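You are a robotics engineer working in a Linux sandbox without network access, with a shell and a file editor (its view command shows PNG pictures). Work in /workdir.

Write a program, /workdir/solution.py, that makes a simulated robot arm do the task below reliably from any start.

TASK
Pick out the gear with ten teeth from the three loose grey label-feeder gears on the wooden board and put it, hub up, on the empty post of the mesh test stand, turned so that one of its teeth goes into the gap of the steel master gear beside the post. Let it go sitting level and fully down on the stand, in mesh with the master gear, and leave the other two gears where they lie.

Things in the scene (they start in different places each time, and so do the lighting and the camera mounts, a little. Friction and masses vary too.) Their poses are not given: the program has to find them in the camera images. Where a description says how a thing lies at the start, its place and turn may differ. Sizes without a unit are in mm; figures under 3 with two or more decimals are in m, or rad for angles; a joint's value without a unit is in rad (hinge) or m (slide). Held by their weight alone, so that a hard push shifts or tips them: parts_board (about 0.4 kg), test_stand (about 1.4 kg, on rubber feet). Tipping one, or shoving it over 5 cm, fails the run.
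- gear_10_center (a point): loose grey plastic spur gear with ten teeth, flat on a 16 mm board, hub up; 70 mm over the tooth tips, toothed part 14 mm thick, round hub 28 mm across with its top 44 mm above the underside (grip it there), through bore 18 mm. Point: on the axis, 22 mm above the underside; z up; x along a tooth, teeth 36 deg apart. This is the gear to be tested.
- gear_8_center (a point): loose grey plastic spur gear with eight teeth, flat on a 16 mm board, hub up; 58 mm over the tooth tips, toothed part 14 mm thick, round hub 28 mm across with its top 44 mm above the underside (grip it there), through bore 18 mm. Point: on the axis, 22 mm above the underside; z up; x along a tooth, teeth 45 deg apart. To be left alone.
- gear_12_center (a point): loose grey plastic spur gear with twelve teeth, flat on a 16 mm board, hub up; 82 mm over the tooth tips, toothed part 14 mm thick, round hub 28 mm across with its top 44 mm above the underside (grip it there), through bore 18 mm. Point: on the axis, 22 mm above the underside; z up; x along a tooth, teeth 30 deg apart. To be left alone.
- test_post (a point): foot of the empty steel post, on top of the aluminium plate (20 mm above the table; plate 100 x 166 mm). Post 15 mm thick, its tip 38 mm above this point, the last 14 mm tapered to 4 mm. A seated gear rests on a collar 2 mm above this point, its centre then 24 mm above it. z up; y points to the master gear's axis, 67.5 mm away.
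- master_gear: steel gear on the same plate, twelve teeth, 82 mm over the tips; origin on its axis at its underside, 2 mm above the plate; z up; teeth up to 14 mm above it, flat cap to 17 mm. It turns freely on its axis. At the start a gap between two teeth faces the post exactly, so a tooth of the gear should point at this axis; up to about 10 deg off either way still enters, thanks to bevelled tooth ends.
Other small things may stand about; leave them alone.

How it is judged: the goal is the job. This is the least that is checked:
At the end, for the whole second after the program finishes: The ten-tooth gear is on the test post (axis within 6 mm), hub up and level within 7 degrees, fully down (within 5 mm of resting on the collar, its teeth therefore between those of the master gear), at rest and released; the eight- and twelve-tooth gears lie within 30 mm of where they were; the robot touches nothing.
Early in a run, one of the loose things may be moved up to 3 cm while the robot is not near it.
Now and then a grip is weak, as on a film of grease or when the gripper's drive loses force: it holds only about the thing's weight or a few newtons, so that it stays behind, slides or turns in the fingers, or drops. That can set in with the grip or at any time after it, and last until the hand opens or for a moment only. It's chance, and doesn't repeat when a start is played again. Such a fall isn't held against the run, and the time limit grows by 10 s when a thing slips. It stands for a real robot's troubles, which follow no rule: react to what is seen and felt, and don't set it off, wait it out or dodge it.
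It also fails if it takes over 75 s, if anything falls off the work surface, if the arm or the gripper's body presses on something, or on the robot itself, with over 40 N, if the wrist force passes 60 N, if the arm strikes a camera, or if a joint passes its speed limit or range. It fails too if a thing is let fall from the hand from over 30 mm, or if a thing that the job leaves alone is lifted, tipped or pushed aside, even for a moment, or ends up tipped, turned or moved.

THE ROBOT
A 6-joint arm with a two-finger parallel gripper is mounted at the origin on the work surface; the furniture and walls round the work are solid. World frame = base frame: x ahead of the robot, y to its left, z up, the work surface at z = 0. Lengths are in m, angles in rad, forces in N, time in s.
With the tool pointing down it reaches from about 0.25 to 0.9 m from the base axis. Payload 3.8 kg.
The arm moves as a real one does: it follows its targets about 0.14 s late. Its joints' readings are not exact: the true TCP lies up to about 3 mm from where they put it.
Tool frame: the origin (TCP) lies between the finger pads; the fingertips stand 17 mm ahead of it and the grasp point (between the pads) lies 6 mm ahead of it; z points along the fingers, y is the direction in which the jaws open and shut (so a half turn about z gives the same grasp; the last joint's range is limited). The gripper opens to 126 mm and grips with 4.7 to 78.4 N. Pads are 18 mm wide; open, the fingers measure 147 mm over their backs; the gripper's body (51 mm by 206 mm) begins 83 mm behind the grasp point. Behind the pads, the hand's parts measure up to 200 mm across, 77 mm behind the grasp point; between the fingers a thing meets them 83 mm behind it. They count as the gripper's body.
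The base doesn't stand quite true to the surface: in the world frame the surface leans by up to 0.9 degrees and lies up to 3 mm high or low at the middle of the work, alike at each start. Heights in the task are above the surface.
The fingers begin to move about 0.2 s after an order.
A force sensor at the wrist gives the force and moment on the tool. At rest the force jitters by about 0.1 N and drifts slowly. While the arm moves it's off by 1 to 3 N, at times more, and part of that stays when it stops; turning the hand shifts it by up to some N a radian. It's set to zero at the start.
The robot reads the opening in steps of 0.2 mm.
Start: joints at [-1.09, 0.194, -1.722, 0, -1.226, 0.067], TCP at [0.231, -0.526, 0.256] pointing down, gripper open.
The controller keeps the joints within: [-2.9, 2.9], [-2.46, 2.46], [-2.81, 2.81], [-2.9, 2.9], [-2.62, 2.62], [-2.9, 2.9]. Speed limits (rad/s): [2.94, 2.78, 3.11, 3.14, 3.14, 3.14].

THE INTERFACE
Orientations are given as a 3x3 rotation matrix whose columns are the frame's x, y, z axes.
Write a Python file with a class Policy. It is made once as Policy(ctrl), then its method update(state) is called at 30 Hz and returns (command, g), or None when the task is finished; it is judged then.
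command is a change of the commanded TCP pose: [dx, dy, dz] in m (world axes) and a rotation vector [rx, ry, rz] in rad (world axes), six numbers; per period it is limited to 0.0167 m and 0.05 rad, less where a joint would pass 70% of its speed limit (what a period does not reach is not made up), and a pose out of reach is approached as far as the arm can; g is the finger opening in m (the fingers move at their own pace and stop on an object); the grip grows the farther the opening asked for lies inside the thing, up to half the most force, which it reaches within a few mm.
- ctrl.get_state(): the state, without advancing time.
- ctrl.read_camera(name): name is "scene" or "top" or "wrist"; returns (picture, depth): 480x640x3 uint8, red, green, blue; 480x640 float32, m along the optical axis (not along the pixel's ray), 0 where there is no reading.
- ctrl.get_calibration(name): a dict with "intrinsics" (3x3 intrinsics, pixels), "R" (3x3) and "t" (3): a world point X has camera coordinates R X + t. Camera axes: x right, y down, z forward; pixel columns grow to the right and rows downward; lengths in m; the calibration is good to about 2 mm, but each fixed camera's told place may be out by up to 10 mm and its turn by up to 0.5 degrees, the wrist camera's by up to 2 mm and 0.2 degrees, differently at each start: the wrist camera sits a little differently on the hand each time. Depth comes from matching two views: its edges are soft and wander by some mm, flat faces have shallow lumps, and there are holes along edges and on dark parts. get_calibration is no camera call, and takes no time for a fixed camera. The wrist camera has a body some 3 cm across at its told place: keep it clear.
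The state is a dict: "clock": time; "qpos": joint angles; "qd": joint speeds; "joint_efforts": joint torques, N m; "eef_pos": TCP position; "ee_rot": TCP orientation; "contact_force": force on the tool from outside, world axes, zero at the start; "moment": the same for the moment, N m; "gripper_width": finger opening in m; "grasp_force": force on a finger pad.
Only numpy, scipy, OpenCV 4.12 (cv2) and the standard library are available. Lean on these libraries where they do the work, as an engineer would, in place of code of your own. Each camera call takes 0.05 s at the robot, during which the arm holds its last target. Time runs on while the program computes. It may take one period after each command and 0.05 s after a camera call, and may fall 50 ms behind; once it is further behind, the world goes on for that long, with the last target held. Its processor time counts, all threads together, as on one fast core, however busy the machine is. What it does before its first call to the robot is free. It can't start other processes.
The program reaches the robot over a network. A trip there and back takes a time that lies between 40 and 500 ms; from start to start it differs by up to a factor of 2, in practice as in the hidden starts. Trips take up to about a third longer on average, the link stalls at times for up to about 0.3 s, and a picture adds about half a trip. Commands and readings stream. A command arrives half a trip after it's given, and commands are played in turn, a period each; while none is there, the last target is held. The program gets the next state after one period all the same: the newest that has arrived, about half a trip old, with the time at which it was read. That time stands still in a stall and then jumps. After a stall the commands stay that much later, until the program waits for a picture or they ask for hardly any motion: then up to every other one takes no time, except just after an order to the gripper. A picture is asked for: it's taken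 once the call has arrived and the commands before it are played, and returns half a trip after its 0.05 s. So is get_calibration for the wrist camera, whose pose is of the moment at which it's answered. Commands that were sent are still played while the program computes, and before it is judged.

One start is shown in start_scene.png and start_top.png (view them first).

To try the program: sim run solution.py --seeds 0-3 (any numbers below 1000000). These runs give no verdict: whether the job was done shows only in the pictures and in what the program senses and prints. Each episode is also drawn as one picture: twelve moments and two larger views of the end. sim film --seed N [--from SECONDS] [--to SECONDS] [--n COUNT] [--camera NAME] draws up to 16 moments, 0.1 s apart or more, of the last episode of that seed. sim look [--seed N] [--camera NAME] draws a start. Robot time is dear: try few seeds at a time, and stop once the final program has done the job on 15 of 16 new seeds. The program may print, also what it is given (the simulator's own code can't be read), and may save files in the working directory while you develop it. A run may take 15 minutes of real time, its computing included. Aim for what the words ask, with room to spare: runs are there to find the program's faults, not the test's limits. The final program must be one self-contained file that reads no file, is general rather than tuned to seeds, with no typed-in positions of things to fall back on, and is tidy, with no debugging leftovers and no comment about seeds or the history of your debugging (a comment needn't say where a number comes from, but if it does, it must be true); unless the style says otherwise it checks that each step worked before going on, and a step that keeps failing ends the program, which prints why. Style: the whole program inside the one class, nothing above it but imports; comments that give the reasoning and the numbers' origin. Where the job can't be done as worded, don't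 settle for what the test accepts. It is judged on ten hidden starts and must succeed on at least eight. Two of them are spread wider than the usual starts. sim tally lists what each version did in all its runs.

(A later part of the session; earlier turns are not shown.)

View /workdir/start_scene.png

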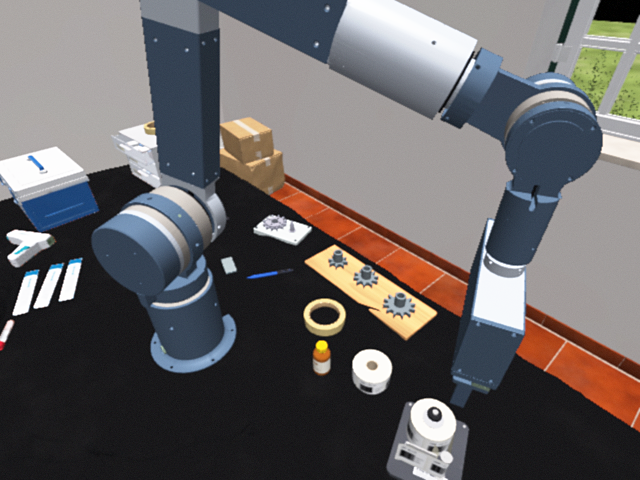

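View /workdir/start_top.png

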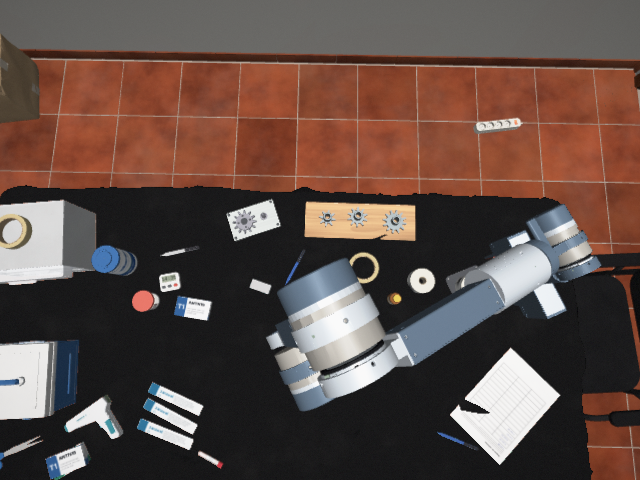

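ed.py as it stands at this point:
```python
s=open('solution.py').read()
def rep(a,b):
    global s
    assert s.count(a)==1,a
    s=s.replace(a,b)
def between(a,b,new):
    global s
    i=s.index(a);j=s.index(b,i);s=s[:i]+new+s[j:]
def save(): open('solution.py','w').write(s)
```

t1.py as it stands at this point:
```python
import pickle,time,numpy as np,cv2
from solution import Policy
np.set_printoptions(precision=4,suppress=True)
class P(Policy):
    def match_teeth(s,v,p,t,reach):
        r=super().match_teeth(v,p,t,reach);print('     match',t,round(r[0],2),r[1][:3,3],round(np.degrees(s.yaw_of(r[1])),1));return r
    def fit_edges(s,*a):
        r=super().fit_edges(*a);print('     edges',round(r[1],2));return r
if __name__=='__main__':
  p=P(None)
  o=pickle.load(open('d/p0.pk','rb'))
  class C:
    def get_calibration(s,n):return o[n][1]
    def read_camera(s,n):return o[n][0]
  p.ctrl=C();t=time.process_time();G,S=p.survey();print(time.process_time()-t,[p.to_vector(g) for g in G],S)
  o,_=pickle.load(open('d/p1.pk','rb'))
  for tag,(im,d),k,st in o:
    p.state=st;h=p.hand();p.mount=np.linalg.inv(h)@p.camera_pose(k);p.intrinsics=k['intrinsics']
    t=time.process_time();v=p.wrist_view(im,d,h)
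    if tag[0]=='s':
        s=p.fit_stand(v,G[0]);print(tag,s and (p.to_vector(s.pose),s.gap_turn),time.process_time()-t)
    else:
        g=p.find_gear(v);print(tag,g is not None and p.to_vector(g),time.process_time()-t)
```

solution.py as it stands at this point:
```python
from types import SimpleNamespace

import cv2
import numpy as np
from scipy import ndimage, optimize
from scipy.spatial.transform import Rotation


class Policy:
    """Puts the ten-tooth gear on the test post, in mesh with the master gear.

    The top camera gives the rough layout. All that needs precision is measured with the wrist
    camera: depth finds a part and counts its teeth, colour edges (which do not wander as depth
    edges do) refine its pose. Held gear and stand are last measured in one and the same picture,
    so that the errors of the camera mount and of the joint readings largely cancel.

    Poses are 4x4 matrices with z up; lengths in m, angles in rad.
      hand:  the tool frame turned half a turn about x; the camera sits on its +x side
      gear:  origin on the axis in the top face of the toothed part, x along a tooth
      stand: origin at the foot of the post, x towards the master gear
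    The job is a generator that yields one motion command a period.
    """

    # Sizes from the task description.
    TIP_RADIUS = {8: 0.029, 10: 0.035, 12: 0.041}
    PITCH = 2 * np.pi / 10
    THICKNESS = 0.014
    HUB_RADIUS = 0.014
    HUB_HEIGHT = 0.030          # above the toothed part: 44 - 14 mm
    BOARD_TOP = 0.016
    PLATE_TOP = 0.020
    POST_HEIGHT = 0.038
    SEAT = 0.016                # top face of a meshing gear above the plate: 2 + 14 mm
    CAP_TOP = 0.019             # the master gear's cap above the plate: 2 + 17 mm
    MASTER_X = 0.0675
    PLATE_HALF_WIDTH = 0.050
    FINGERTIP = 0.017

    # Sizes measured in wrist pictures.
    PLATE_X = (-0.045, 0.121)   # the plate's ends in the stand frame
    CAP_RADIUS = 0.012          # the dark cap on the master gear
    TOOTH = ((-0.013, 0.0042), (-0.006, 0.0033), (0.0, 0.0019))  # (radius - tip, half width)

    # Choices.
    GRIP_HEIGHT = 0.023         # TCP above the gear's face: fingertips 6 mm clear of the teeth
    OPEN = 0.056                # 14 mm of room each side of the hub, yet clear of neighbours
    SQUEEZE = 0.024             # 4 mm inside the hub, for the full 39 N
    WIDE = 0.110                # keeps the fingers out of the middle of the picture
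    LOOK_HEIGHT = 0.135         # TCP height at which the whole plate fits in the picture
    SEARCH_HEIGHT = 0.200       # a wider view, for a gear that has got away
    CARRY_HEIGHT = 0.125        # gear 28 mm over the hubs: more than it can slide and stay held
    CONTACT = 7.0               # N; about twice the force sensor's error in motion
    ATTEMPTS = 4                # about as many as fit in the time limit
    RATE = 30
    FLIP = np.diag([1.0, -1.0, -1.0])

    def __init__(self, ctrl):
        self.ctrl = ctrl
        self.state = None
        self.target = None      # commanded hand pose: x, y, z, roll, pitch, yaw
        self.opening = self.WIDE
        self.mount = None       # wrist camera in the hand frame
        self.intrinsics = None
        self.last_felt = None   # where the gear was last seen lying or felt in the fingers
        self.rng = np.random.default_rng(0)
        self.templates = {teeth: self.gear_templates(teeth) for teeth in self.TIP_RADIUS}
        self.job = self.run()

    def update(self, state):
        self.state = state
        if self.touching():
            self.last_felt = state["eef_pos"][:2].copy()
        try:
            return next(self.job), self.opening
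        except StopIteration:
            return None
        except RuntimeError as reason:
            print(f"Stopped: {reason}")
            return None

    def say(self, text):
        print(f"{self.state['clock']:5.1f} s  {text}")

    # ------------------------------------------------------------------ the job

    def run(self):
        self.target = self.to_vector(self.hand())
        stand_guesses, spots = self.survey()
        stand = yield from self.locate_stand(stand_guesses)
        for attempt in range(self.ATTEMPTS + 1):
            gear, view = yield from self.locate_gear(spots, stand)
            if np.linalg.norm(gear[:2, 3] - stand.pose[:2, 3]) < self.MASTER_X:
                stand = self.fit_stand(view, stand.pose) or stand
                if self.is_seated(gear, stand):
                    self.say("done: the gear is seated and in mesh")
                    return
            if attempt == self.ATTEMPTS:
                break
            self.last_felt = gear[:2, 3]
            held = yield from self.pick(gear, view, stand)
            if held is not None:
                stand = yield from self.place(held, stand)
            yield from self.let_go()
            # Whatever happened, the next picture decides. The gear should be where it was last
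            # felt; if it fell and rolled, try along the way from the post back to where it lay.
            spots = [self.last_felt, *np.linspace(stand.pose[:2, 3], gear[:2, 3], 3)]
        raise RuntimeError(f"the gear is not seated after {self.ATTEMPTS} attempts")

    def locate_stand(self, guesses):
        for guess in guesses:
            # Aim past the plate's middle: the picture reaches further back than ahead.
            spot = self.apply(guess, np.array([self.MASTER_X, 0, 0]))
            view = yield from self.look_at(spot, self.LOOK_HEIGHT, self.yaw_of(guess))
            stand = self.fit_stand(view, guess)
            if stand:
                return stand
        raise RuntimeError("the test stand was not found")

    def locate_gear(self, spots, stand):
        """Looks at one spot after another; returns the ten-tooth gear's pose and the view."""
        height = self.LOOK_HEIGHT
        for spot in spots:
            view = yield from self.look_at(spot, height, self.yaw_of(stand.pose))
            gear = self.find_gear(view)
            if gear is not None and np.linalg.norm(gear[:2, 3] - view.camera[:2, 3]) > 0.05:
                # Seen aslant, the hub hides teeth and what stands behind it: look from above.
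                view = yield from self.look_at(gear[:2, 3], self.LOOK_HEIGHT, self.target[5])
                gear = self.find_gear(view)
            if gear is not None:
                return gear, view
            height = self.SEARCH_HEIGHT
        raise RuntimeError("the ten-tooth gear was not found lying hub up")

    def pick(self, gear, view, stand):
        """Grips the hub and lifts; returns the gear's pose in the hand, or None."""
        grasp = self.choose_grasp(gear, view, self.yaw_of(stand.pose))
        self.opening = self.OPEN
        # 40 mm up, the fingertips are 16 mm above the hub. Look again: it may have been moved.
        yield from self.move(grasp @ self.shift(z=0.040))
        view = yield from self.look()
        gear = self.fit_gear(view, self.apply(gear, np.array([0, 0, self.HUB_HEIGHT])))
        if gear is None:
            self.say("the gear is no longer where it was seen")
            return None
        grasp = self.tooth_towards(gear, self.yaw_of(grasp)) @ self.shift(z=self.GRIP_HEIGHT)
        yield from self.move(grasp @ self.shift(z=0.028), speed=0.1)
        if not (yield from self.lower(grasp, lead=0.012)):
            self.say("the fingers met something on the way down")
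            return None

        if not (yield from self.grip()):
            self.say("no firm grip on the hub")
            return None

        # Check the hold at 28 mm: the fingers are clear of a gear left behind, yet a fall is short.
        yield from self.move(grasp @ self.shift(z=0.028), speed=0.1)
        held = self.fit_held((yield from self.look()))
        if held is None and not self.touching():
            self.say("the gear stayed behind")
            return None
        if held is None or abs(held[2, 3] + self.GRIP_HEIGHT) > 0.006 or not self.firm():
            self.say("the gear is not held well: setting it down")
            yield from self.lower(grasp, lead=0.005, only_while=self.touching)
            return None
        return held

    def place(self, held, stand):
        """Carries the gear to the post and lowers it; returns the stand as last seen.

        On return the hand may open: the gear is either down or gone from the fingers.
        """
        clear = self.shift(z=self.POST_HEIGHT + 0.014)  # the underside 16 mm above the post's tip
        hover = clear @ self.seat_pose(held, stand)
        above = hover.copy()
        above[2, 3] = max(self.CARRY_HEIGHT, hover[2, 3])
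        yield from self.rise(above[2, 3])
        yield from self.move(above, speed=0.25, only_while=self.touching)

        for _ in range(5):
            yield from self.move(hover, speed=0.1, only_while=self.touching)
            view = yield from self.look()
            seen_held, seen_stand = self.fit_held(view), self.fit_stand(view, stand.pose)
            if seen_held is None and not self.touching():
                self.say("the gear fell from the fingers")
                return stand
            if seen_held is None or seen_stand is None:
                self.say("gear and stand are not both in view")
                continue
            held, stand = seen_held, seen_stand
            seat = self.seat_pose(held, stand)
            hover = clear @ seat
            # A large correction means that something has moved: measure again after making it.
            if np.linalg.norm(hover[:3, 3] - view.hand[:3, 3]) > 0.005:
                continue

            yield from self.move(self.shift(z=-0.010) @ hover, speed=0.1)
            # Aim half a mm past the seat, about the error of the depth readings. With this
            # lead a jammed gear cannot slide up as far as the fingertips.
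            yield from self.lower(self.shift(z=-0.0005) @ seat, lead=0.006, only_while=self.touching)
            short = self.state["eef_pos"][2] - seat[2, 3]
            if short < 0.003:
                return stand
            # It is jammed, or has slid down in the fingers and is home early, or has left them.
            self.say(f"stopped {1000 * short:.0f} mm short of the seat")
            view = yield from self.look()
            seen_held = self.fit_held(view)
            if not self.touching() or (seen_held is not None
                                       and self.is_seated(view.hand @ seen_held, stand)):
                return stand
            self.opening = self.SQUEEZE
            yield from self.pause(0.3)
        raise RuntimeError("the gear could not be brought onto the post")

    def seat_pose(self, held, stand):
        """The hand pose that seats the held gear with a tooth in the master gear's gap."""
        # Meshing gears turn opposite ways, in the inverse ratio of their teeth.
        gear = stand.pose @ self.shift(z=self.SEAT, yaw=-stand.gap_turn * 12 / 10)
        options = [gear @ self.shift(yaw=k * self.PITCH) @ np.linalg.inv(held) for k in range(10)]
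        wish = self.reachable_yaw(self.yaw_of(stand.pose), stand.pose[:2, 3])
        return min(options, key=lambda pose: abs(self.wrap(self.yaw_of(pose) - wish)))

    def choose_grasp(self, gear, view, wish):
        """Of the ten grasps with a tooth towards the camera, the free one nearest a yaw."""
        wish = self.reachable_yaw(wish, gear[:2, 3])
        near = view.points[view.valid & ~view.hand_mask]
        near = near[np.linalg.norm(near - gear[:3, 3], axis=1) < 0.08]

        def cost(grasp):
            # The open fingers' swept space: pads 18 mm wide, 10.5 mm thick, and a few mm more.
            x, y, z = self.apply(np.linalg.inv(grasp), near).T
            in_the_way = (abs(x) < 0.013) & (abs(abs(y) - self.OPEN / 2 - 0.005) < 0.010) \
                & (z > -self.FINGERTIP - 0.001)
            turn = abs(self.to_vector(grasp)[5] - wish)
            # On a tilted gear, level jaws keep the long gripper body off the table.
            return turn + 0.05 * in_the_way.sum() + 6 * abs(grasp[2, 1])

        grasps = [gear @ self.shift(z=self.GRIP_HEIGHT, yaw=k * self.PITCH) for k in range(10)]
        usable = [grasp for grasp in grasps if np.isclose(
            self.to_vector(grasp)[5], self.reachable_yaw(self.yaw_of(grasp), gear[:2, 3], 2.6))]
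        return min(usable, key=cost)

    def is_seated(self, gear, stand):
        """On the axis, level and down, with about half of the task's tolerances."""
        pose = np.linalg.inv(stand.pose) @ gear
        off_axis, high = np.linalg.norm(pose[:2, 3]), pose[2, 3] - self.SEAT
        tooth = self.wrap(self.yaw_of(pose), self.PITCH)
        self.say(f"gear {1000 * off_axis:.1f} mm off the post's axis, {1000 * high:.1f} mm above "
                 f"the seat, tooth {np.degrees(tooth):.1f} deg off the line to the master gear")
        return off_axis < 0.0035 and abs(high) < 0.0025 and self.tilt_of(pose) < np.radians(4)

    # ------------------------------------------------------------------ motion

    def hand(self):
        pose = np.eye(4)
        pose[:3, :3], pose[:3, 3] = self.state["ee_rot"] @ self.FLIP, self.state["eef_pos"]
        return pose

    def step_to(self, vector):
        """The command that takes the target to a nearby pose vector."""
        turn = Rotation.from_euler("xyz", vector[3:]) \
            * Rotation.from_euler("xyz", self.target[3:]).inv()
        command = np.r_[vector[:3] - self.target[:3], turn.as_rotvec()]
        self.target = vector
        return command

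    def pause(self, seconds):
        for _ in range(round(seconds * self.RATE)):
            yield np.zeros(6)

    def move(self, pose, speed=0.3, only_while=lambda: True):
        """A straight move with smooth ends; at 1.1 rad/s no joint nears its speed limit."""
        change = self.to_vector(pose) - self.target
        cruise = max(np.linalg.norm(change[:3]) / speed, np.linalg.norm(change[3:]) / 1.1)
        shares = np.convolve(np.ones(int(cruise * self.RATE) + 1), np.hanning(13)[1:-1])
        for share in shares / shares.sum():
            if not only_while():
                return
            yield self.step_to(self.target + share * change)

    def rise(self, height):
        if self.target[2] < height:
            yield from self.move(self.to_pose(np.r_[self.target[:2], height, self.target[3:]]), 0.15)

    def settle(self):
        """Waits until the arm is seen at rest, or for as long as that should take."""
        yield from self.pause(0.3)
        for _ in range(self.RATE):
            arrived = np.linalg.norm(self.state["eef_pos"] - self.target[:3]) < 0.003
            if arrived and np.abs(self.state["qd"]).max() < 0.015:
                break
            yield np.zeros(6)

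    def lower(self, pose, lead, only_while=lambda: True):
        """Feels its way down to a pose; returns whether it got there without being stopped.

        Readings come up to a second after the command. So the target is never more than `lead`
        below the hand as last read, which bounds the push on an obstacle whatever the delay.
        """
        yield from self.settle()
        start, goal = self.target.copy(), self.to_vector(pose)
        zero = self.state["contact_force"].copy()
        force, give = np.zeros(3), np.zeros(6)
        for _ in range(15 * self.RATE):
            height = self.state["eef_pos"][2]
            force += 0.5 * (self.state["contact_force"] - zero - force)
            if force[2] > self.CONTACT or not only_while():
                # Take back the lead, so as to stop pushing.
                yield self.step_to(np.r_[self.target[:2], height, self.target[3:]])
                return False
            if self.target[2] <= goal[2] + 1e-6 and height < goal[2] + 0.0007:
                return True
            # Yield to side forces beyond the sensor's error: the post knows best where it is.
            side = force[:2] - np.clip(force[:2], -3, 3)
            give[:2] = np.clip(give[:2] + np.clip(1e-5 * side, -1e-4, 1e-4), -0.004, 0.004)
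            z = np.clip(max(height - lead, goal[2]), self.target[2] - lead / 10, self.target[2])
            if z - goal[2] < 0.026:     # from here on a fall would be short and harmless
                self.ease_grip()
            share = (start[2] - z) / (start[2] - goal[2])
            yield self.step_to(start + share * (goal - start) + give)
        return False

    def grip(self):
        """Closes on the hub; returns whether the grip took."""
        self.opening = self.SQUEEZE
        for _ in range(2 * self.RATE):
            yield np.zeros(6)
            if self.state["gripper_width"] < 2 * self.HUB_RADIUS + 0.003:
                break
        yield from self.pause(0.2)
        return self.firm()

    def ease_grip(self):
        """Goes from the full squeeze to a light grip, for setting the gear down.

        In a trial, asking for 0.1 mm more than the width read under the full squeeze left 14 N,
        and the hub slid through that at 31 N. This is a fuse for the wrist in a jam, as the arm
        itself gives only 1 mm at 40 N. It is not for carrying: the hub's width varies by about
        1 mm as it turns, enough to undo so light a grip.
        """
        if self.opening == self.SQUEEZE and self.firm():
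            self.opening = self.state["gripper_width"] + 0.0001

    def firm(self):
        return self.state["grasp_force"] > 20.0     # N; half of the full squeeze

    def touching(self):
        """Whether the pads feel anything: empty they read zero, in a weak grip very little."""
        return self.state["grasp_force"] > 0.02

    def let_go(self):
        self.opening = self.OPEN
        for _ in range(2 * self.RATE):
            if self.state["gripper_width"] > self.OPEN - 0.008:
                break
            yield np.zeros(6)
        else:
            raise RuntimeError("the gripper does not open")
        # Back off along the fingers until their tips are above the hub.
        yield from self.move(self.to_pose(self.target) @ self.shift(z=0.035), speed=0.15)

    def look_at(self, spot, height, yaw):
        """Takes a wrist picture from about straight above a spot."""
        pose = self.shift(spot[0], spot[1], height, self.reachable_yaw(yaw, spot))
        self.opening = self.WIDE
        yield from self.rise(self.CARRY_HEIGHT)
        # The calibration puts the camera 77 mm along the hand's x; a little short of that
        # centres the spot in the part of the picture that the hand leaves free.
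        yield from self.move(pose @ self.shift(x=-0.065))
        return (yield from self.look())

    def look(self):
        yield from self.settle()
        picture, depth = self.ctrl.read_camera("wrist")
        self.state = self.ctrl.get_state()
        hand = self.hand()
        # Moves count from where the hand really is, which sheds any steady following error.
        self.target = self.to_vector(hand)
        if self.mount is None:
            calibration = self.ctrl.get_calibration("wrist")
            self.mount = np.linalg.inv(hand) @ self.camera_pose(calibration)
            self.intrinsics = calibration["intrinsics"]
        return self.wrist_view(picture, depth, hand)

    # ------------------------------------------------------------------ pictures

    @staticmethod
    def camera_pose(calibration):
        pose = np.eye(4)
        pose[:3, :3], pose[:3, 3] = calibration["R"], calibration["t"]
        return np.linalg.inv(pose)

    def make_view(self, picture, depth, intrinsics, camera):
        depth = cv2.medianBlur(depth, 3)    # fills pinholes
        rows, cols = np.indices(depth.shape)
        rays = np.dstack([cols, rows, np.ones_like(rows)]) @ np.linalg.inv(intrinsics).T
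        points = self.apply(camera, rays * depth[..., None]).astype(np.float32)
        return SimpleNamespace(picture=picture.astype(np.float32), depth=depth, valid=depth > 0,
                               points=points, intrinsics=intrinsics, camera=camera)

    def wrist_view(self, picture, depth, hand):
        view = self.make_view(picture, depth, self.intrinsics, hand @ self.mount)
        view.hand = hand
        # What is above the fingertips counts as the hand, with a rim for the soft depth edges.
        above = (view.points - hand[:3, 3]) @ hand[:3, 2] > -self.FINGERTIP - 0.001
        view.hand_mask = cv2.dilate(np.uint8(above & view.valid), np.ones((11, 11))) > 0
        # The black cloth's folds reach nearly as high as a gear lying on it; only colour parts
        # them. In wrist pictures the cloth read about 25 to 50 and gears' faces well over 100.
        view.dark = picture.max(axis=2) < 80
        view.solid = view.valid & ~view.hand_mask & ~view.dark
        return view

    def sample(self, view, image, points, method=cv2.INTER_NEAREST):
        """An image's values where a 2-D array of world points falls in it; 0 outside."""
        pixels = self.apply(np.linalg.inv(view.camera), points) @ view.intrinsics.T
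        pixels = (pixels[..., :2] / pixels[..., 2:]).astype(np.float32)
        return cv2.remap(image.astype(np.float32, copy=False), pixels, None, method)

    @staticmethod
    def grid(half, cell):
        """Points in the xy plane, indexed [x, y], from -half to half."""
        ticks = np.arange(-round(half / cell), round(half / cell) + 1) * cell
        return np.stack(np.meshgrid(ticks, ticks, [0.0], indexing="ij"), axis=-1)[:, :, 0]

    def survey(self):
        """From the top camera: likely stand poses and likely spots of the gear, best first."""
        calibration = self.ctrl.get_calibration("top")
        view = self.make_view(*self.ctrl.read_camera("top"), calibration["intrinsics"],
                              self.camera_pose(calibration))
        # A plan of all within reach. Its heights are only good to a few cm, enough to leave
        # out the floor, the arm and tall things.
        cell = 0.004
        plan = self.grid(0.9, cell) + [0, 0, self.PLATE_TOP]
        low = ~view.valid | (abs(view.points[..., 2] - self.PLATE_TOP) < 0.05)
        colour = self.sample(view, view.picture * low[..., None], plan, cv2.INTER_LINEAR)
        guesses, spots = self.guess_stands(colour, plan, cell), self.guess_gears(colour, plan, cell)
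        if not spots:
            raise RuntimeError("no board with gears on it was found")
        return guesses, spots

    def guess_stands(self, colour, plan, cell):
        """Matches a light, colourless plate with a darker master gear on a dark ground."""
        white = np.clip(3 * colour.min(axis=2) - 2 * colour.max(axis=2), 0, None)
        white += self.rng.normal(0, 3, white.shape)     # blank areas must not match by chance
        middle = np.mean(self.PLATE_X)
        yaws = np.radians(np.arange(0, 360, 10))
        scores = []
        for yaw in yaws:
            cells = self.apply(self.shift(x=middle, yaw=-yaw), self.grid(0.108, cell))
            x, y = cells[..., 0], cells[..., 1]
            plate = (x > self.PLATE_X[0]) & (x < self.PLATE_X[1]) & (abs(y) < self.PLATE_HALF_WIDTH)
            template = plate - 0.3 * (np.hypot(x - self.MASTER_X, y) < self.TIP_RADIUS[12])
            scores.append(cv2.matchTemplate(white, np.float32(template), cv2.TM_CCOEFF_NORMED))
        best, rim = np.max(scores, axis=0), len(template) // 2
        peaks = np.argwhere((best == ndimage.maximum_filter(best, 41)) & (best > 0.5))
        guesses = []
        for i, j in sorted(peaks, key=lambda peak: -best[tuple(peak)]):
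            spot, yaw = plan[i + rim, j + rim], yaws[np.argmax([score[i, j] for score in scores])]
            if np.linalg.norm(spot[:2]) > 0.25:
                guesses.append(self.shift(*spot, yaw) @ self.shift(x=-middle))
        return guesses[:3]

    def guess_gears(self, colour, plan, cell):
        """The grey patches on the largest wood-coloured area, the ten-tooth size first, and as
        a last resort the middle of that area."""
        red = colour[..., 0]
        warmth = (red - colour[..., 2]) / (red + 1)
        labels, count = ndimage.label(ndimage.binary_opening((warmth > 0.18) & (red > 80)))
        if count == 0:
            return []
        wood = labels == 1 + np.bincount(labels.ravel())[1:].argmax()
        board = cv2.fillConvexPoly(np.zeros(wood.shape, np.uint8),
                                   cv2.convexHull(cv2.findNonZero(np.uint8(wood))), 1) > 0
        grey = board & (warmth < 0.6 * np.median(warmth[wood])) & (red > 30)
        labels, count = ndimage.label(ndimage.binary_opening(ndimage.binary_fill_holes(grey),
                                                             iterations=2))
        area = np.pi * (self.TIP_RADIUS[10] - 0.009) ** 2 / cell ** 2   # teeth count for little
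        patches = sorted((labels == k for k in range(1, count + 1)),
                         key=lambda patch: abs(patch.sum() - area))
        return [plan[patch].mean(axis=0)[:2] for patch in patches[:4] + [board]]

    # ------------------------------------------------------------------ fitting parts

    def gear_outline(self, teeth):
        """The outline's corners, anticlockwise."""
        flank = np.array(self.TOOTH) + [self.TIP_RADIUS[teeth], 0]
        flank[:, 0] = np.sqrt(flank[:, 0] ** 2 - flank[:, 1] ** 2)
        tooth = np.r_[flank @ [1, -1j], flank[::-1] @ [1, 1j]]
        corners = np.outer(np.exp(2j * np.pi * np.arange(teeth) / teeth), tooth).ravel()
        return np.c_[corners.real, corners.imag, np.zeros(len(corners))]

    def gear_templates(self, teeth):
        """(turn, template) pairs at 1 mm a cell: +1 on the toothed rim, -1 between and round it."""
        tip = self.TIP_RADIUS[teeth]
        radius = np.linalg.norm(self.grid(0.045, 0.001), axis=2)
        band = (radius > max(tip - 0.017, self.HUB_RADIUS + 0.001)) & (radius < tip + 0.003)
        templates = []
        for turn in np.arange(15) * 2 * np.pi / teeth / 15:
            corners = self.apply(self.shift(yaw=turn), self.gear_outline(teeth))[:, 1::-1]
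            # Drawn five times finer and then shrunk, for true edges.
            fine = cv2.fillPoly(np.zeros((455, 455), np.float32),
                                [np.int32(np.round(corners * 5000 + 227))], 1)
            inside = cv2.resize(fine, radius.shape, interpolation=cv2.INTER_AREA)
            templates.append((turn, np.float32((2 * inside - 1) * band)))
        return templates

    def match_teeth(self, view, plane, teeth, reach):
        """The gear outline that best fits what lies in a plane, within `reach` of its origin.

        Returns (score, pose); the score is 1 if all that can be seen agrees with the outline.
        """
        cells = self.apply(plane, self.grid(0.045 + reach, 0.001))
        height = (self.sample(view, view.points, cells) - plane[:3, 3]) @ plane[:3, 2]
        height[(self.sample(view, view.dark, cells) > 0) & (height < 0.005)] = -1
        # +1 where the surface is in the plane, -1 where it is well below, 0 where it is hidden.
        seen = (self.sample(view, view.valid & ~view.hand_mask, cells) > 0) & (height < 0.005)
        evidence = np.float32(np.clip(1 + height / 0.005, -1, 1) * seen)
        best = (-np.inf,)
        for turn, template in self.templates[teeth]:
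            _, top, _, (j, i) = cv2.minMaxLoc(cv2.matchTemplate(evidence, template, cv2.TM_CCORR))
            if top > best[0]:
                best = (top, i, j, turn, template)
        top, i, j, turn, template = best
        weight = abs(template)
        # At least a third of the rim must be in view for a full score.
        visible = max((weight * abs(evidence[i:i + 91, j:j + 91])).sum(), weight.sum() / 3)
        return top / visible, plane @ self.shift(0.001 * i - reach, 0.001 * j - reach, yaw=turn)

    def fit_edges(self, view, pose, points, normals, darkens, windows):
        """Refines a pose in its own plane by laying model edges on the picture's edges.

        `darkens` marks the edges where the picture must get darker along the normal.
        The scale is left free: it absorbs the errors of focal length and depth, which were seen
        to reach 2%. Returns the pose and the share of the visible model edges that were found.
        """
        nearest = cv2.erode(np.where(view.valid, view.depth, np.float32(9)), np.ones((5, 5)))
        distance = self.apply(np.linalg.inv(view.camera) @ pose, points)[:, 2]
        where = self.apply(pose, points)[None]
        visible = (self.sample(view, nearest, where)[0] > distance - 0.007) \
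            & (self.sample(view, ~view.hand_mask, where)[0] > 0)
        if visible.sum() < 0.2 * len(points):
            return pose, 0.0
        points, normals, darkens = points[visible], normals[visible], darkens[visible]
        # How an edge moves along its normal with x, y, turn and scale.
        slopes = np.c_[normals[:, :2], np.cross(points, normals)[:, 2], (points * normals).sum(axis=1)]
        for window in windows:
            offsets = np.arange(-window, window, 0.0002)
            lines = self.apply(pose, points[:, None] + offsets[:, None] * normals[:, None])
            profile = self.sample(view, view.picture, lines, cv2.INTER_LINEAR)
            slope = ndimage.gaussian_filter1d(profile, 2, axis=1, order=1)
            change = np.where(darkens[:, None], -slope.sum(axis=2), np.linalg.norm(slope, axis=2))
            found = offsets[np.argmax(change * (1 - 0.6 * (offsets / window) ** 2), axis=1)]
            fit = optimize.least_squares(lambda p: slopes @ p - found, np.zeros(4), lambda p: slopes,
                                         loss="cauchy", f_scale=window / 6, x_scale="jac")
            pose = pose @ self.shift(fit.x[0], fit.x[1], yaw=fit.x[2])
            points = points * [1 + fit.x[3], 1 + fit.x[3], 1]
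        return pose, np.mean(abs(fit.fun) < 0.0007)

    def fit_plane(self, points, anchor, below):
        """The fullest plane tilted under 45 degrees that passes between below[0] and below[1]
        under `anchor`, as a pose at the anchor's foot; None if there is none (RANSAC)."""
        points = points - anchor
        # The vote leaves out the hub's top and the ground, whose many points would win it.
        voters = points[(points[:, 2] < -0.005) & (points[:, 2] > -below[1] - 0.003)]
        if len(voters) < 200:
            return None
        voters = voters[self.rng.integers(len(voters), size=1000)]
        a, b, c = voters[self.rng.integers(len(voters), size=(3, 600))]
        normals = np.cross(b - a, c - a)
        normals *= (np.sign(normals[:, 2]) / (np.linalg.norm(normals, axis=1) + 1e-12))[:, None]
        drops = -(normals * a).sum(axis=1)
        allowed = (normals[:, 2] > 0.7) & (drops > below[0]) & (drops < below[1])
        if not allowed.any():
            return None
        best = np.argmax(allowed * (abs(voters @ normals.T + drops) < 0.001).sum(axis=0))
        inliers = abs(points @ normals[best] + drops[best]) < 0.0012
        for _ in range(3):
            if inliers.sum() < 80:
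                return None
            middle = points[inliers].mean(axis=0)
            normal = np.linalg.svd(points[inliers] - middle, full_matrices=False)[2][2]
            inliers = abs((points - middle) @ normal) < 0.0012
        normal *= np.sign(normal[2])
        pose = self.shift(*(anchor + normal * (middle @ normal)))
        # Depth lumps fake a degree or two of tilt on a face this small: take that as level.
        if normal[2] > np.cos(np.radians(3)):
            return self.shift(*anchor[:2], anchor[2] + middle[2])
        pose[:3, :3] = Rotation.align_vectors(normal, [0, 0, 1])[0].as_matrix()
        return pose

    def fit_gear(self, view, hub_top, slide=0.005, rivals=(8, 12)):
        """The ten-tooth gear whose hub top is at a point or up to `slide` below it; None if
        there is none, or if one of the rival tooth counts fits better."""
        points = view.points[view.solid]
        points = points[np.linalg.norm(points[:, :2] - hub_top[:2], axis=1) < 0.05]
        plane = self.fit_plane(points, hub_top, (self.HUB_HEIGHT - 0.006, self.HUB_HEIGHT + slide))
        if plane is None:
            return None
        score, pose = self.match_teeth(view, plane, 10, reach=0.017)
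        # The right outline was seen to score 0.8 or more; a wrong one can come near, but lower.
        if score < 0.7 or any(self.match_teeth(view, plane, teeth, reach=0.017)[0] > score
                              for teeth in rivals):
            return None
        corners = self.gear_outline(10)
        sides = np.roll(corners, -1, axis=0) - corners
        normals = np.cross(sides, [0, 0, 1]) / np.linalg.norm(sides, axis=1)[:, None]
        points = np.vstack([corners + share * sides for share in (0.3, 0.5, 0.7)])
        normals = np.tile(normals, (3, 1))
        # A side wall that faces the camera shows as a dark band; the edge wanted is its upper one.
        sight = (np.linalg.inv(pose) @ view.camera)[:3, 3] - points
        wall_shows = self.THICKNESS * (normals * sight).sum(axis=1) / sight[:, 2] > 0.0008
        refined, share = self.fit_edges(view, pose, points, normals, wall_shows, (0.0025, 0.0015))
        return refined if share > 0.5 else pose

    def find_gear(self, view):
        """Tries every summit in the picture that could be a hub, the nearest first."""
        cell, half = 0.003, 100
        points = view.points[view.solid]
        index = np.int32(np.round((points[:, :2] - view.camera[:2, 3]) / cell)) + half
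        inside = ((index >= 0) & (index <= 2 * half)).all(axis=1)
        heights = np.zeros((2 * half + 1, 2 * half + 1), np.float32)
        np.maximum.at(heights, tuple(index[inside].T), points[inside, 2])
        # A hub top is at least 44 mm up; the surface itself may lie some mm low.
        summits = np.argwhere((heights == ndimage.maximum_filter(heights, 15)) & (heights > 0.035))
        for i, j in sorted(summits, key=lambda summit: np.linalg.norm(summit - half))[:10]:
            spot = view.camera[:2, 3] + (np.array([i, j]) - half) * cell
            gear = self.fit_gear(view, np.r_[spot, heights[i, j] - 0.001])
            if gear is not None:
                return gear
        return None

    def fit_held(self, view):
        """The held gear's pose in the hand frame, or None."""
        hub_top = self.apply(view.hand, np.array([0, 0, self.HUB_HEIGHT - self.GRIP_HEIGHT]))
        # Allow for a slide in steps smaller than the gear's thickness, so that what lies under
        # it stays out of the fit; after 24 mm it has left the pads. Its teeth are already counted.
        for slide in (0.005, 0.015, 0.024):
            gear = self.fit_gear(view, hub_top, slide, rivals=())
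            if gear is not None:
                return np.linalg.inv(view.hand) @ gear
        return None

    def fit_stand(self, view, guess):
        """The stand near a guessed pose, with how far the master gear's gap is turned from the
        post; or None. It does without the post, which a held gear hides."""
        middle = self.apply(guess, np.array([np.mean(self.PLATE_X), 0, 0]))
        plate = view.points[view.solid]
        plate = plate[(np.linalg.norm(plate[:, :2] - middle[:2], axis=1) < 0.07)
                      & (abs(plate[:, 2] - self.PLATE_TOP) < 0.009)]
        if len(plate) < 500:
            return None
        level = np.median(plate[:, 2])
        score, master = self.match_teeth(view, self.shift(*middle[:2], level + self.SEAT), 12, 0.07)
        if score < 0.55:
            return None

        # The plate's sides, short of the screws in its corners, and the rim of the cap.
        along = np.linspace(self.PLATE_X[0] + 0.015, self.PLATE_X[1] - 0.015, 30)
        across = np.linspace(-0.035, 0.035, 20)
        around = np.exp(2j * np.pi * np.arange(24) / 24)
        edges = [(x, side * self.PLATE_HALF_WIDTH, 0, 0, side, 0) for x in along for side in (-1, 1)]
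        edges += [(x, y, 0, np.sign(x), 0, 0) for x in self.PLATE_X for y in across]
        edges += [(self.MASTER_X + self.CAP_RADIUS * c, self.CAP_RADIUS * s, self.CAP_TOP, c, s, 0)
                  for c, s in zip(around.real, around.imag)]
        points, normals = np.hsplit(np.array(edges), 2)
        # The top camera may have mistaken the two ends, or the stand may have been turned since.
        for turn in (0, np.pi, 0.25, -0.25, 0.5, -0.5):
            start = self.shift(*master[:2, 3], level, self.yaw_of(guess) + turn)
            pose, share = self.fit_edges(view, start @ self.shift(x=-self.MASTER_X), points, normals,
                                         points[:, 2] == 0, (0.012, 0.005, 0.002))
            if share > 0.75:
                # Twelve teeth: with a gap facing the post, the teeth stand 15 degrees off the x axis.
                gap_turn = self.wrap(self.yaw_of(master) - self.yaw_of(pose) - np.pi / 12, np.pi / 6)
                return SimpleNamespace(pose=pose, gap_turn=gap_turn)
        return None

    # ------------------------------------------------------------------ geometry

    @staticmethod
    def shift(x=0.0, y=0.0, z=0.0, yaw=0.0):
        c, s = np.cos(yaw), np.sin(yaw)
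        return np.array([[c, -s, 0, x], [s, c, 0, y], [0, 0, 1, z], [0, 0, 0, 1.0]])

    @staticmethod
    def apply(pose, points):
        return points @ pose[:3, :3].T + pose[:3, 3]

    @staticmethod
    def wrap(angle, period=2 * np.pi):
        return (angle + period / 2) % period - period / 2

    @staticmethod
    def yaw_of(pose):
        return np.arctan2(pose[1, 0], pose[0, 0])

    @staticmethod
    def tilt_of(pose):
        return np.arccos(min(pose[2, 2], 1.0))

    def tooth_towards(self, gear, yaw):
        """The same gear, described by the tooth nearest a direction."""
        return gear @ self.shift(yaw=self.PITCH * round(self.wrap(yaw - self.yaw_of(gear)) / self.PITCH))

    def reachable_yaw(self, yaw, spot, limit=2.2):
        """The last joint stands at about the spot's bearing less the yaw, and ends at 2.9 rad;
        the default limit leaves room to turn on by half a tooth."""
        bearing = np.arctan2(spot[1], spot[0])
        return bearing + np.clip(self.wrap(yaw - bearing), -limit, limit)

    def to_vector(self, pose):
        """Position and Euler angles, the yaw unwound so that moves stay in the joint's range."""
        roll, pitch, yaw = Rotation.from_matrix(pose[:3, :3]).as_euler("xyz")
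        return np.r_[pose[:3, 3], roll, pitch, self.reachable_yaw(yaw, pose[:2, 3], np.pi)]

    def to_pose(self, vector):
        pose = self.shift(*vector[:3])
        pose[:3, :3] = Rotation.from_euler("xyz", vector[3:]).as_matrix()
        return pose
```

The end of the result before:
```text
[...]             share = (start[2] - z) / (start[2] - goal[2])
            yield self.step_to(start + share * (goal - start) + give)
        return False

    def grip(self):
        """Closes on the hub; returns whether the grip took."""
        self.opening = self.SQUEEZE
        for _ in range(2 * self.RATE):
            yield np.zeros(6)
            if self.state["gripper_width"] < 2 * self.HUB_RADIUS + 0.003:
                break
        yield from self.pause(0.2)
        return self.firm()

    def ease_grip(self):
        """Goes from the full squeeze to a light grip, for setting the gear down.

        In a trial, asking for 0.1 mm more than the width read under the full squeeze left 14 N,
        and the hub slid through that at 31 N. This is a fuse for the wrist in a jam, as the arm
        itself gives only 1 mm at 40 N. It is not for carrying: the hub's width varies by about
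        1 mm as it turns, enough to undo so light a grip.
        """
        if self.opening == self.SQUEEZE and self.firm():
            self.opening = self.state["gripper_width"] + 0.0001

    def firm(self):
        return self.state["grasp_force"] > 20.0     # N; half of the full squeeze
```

```bash
cd /workdir; python3 - <<'E'
from ed import *
rep("    BOARD_TOP = 0.016\n","")
rep('''        force, give = np.zeros(3), np.zeros(6)
''','''        force, give, waited = np.zeros(3), np.zeros(6), 0.0
''')
rep('''            if self.target[2] <= goal[2] + 1e-6 and height < goal[2] + 0.0007:
                return True
''','''            if self.target[2] <= goal[2] + 1e-6:
                # The arm may keep a small following error: wait no longer than the worst delay.
                waited += 1 / self.RATE
                if height < goal[2] + 0.0007 or waited > 1.5:
                    return height < goal[2] + 0.002
''')
rep('''        low = ~view.valid | (abs(view.points[..., 2] - self.PLATE_TOP) < 0.05)
''','''        low = view.valid & (abs(view.points[..., 2] - self.PLATE_TOP) < 0.05)
        low = ndimage.binary_closing(low, np.ones((7, 7)))      # bridges the depth's holes
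''')
rep("& (red > 30)","& (red > 60)")
rep('''which were seen
        to reach 2%. Returns''','''seen to come to
        about 1.5%. Returns''')
rep("itself gives only 1 mm at 40 N.","itself gives only about 1 mm at 40 N.")
rep('''        return gear @ self.shift(yaw=self.PITCH * round(self.wrap(yaw - self.yaw_of(gear)) / self.PITCH))''','''        teeth = round(self.wrap(yaw - self.yaw_of(gear)) / self.PITCH)
        return gear @ self.shift(yaw=teeth * self.PITCH)''')
save()
E
OMP_NUM_THREADS=1 python3 t1.py | head -1; sim run solution.py --seeds 100-103
```

```text
0.168704368 [array([0.4204, 0.1669, 0.02  , 0.    , 0.    , 2.2689]), array([ 0.456 , -0.694 ,  0.02  ,  0.    ,  0.    ,  1.5708]), array([ 0.221 , -0.3489,  0.02  ,  0.    ,  0.    ,  1.0472])] [array([ 0.4331, -0.0404]), array([ 0.4019, -0.1681]), array([ 0.3755, -0.3025]), array([ 0.4018, -0.1756])]
seed 100: ran (34.19 s, 0.6 s of it while the program computed)
  peaks (forces smoothed over 0.04 s; joint_speed as a share of its limit): {'wrist_N': 2.79, 'joint_speed': 0.27}
  printed:
     32.6 s  gear 0.5 mm off the post's axis, -0.3 mm above the seat, tooth -0.1 deg off the line to the master gear
     32.6 s  done: the gear is seated and in mesh
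seed 101: ran (31.72 s, 0.53 s of it while the program computed)
  peaks (forces smoothed over 0.04 s; joint_speed as a share of its limit): {'wrist_N': 8.62, 'joint_speed': 0.26}
  printed:
     30.2 s  gear 0.4 mm off the post's axis, -0.2 mm above the seat, tooth 1.2 deg off the line to the master gear
     30.2 s  done: the gear is seated and in mesh
seed 102: ran (30.61 s, 0.56 s of it while the program computed)
  peaks (forces smoothed over 0.04 s; joint_speed as a share of its limit): {'wrist_N': 2.24, 'joint_speed': 0.26}
  printed:
     29.1 s  gear 0.3 mm off the post's axis, -0.3 mm above the seat, tooth 0.7 deg off the line to the master gear
     29.1 s  done: the gear is seated and in mesh
seed 103: ran (32.03 s, 0.47 s of it while the program computed)
  peaks (forces smoothed over 0.04 s; joint_speed as a share of its limit): {'wrist_N': 4.16, 'joint_speed': 0.24}
  printed:
     30.5 s  gear 0.2 mm off the post's axis, -0.2 mm above the seat, tooth -0.3 deg off the line to the master gear
     30.5 s  done: the gear is seated and in mesh
seed 100 drawn, picture: /workdir/pics/film_26_100.png
seed 101 drawn, picture: /workdir/pics/film_26_101.png
seed 102 drawn, picture: /workdir/pics/film_26_102.png
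seed 103 drawn, picture: /workdir/pics/film_26_103.png
4 run
```

```bash
cd /workdir; sim run solution.py --seeds 104-109 | grep -v drawn
```

```text
seed 104: ran (28.49 s, 0.59 s of it while the program computed)
  peaks (forces smoothed over 0.04 s; joint_speed as a share of its limit): {'wrist_N': 17.72, 'joint_speed': 0.26}
  printed:
     26.9 s  gear 0.6 mm off the post's axis, -0.3 mm above the seat, tooth -0.6 deg off the line to the master gear
     26.9 s  done: the gear is seated and in mesh
seed 105: ran (30.27 s, 0.45 s of it while the program computed)
  peaks (forces smoothed over 0.04 s; joint_speed as a share of its limit): {'wrist_N': 5.96, 'joint_speed': 0.32}
  printed:
     28.7 s  gear 0.3 mm off the post's axis, -0.2 mm above the seat, tooth -1.0 deg off the line to the master gear
     28.7 s  done: the gear is seated and in mesh
seed 106: ran (35.84 s, 0.51 s of it while the program computed)
  peaks (forces smoothed over 0.04 s; joint_speed as a share of its limit): {'wrist_N': 2.08, 'joint_speed': 0.35}
  printed:
     34.2 s  gear 0.6 mm off the post's axis, -0.2 mm above the seat, tooth 1.1 deg off the line to the master gear
     34.2 s  done: the gear is seated and in mesh
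seed 107: ran (37.6 s, 0.52 s of it while the program computed)
  peaks (forces smoothed over 0.04 s; joint_speed as a share of its limit): {'wrist_N': 6.61, 'joint_speed': 0.24}
  printed:
     35.9 s  gear 1.1 mm off the post's axis, -0.3 mm above the seat, tooth -0.1 deg off the line to the master gear
     35.9 s  done: the gear is seated and in mesh
seed 108: ran (27.91 s, 0.4 s of it while the program computed)
  peaks (forces smoothed over 0.04 s; joint_speed as a share of its limit): {'wrist_N': 5.26, 'joint_speed': 0.24}
  printed:
     26.4 s  gear 0.4 mm off the post's axis, -0.1 mm above the seat, tooth -0.7 deg off the line to the master gear
     26.4 s  done: the gear is seated and in mesh
seed 109: ran (38.7 s, 0.59 s of it while the program computed)
  peaks (forces smoothed over 0.04 s; joint_speed as a share of its limit): {'wrist_N': 17.97, 'joint_speed': 0.26}
  printed:
     37.0 s  gear 0.4 mm off the post's axis, -0.3 mm above the seat, tooth 0.3 deg off the line to the master gear
     37.0 s  done: the gear is seated and in mesh
6 run
```

```bash
cd /workdir; sim run solution.py --seeds 110-115 | grep -v drawn; python3 -c "
import cv2,glob,numpy as np
T=[]
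for s in range(100,116):
    I=cv2.imread(glob.glob(f'pics/film_*_{s}.png')[0])
    a=np.hstack([I[675:935,220:420],cv2.resize(I[815:945,760:1060],(450,195))[:, :][np.minimum(np.arange(260),194)]])
    T.append(cv2.putText(a.copy(),str(s),(2,20),0,.7,(0,255,0),2))
T+=[T[0]*0]*2
cv2.imwrite('m.png',np.vstack([np.hstack(T[i:i+3]) for i in range(0,18,3)]))"
```

View /workdir/m.png

```text
seed 110: ran (32.23 s, 0.57 s of it while the program computed)
  peaks (forces smoothed over 0.04 s; joint_speed as a share of its limit): {'wrist_N': 2.72, 'joint_speed': 0.24}
  printed:
     30.6 s  gear 1.1 mm off the post's axis, -0.2 mm above the seat, tooth -1.0 deg off the line to the master gear
     30.6 s  done: the gear is seated and in mesh
seed 111: ran (31.04 s, 0.49 s of it while the program computed)
  peaks (forces smoothed over 0.04 s; joint_speed as a share of its limit): {'wrist_N': 2.34, 'joint_speed': 0.24}
  printed:
     29.5 s  gear 0.7 mm off the post's axis, -0.2 mm above the seat, tooth -1.2 deg off the line to the master gear
     29.5 s  done: the gear is seated and in mesh
seed 112: ran (35.98 s, 0.56 s of it while the program computed)
  peaks (forces smoothed over 0.04 s; joint_speed as a share of its limit): {'wrist_N': 2.15, 'joint_speed': 0.29}
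  printed:
     34.3 s  gear 0.4 mm off the post's axis, -0.3 mm above the seat, tooth 1.0 deg off the line to the master gear
     34.3 s  done: the gear is seated and in mesh
seed 113: ran (36.7 s, 0.56 s of it while the program computed)
  peaks (forces smoothed over 0.04 s; joint_speed as a share of its limit): {'wrist_N': 2.09, 'joint_speed': 0.27}
  printed:
     35.1 s  gear 0.5 mm off the post's axis, -0.3 mm above the seat, tooth -0.5 deg off the line to the master gear
     35.1 s  done: the gear is seated and in mesh
seed 114: ran (32.57 s, 0.38 s of it while the program computed)
  peaks (forces smoothed over 0.04 s; joint_speed as a share of its limit): {'wrist_N': 2.57, 'joint_speed': 0.39}
  printed:
     31.0 s  gear 0.8 mm off the post's axis, -0.3 mm above the seat, tooth -0.0 deg off the line to the master gear
     31.0 s  done: the gear is seated and in mesh
seed 115: ran (30.72 s, 0.49 s of it while the program computed)
  peaks (forces smoothed over 0.04 s; joint_speed as a share of its limit): {'wrist_N': 13.19, 'joint_speed': 0.24}
  printed:
     29.2 s  gear 0.9 mm off the post's axis, -0.4 mm above the seat, tooth -1.2 deg off the line to the master gear
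     29.2 s  done: the gear is seated and in mesh
6 run
```

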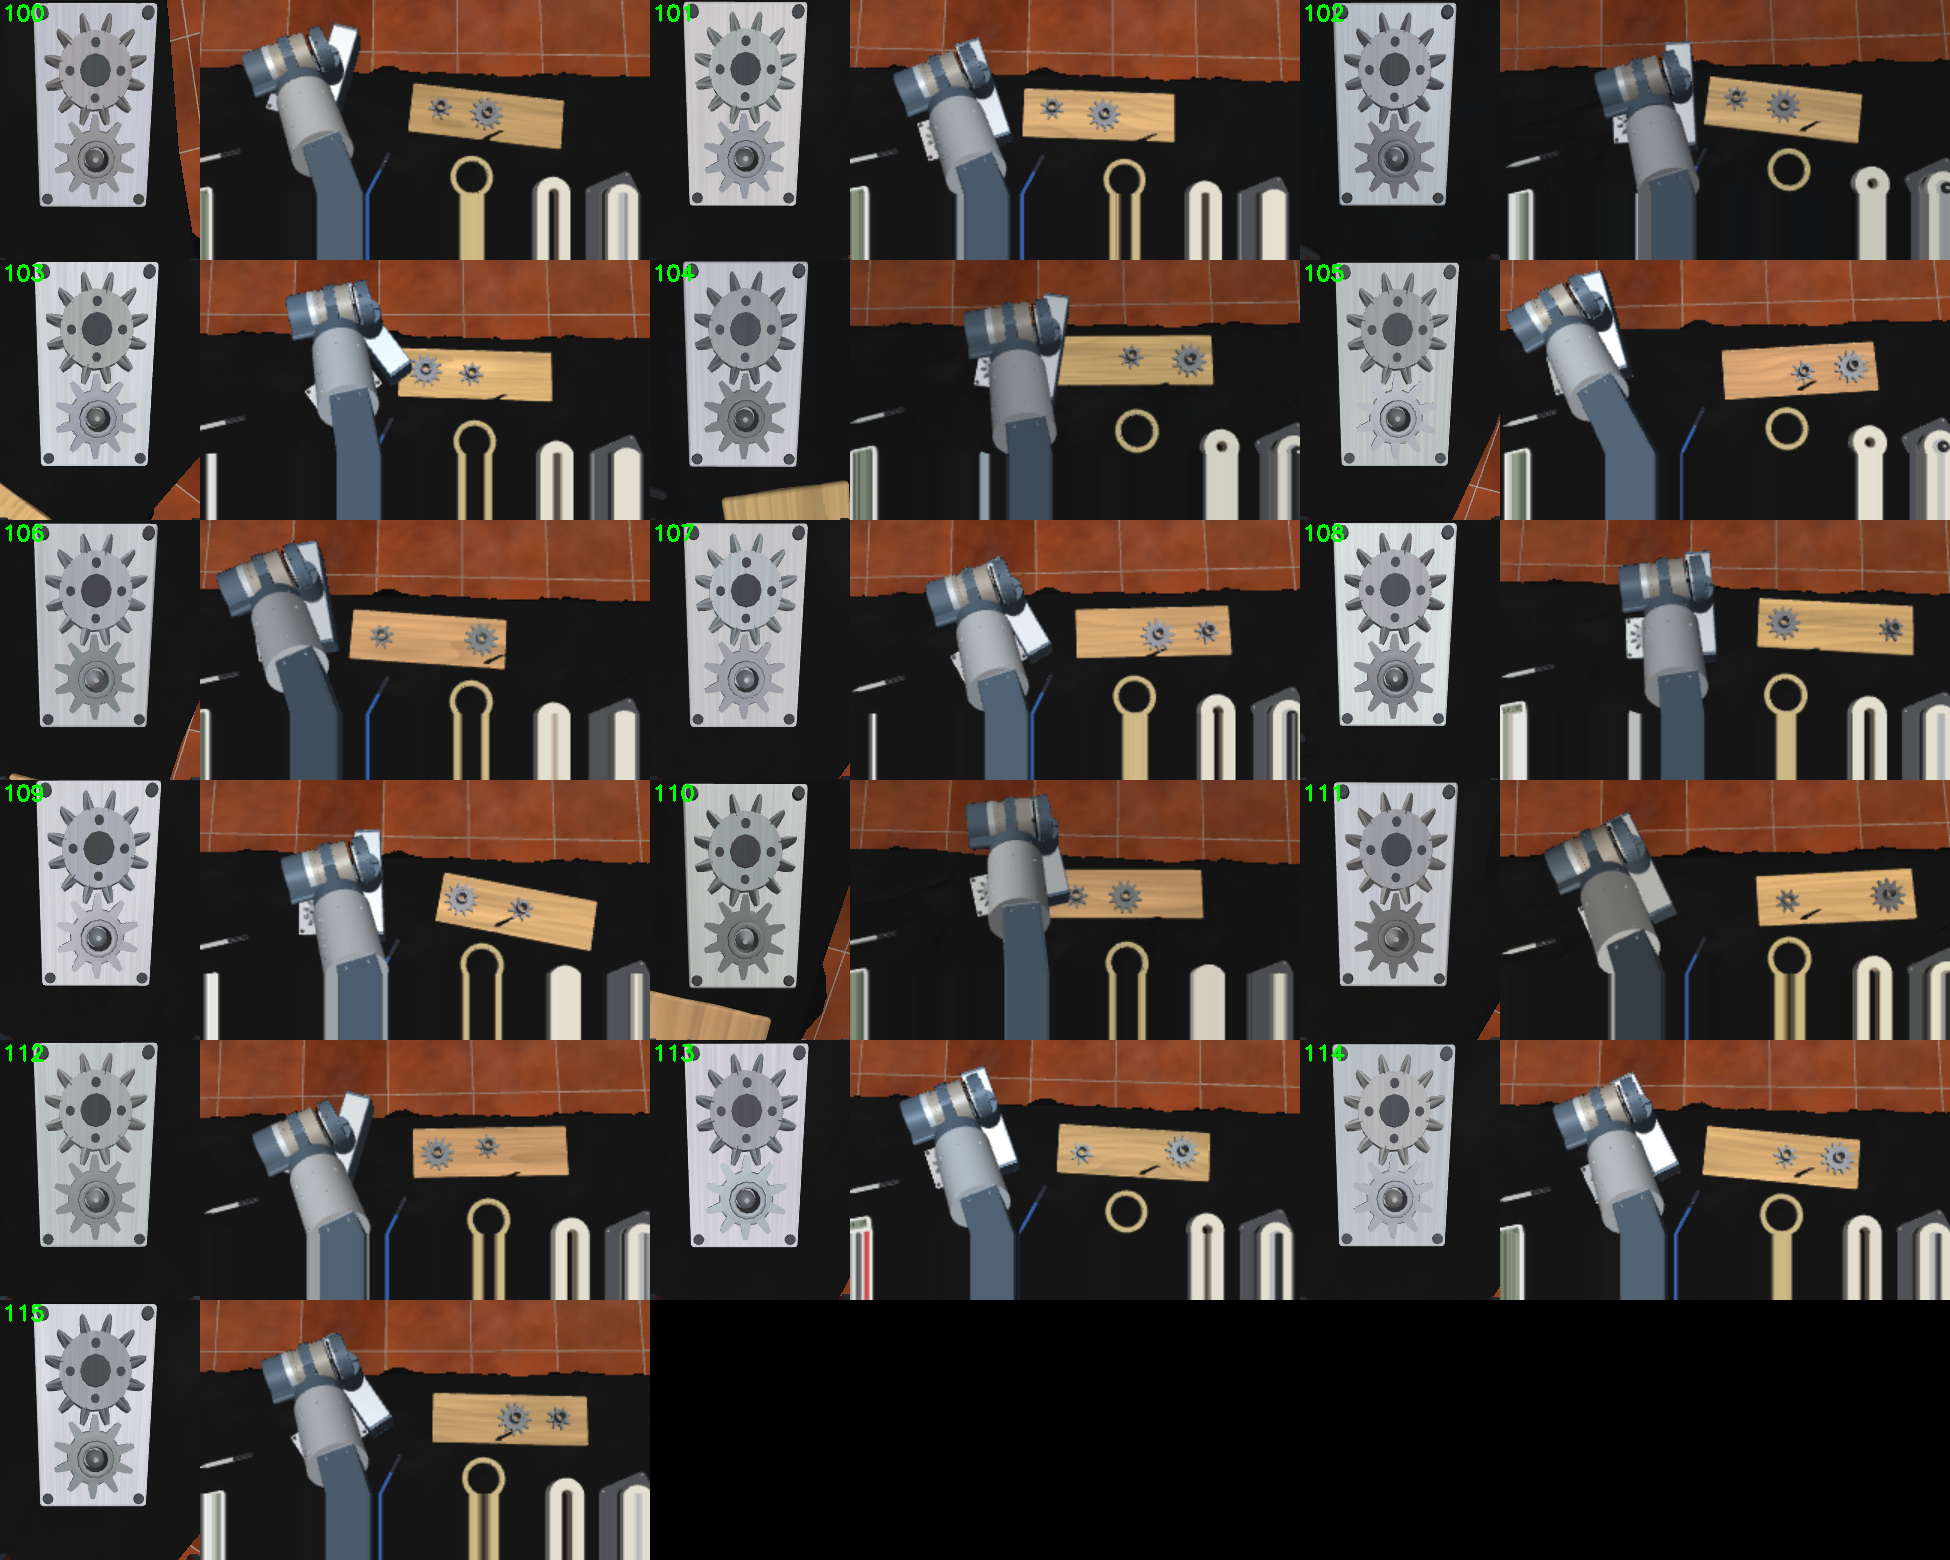

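```bash
cd /workdir; sim tally | tail -40; mkdir -p scratch; mv d dev.py ed.py inj.sh lg.py m*.png mkdev.py probe?.py t?.py v?.py x?.* scratch/; rm -rf __pycache__; ls; grep -n -i -E "seed|debug|open\(" solution.py
```

```text
versions 1-5: 8 runs
version 6, dev.py: 4 runs, on seeds 6-9; peak wrist force 3 N, highest fall 586 mm, largest shift of a thing to be left alone 0 mm
version 7, dev.py: 1 runs, on seeds 7; peak wrist force 6 N, highest fall 56 mm, largest shift of a thing to be left alone 0 mm
version 8, dev.py: 1 runs, on seeds 10; peak wrist force 10 N, highest fall 49 mm, largest shift of a thing to be left alone 0 mm
version 9, dev.py: 1 runs, on seeds 11; peak wrist force 2 N, highest fall 46 mm, largest shift of a thing to be left alone 0 mm
version 10, dev.py: 1 runs, on seeds 12; peak wrist force 3 N, highest fall 48 mm, largest shift of a thing to be left alone 0 mm
version 11, dev.py: 1 runs, on seeds 13; peak wrist force 2 N, highest fall 4 mm, largest shift of a thing to be left alone 0 mm
version 12, dev.py: 1 runs, on seeds 14; peak wrist force 19 N, highest fall 43 mm, largest shift of a thing to be left alone 0 mm
version 13, dev.py: 1 runs, on seeds 15; peak wrist force 2 N, highest fall 2 mm, largest shift of a thing to be left alone 0 mm
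version 14, dev.py: 1 runs, on seeds 16; peak wrist force 24 N, highest fall 0 mm, largest shift of a thing to be left alone 0 mm
version 15, dev.py: 1 runs, on seeds 17; peak wrist force 9 N, highest fall 0 mm, largest shift of a thing to be left alone 0 mm
version 16, dev.py: 1 runs, on seeds 18; peak wrist force 39 N, highest fall 0 mm, largest shift of a thing to be left alone 0 mm
version 17, solution.py as it stands: 16 runs, on seeds 100-115; peak wrist force 18 N, highest fall 0 mm, largest shift of a thing to be left alone 0 mm
pics
scratch
solution.py
start_scene.png
start_top.png
```

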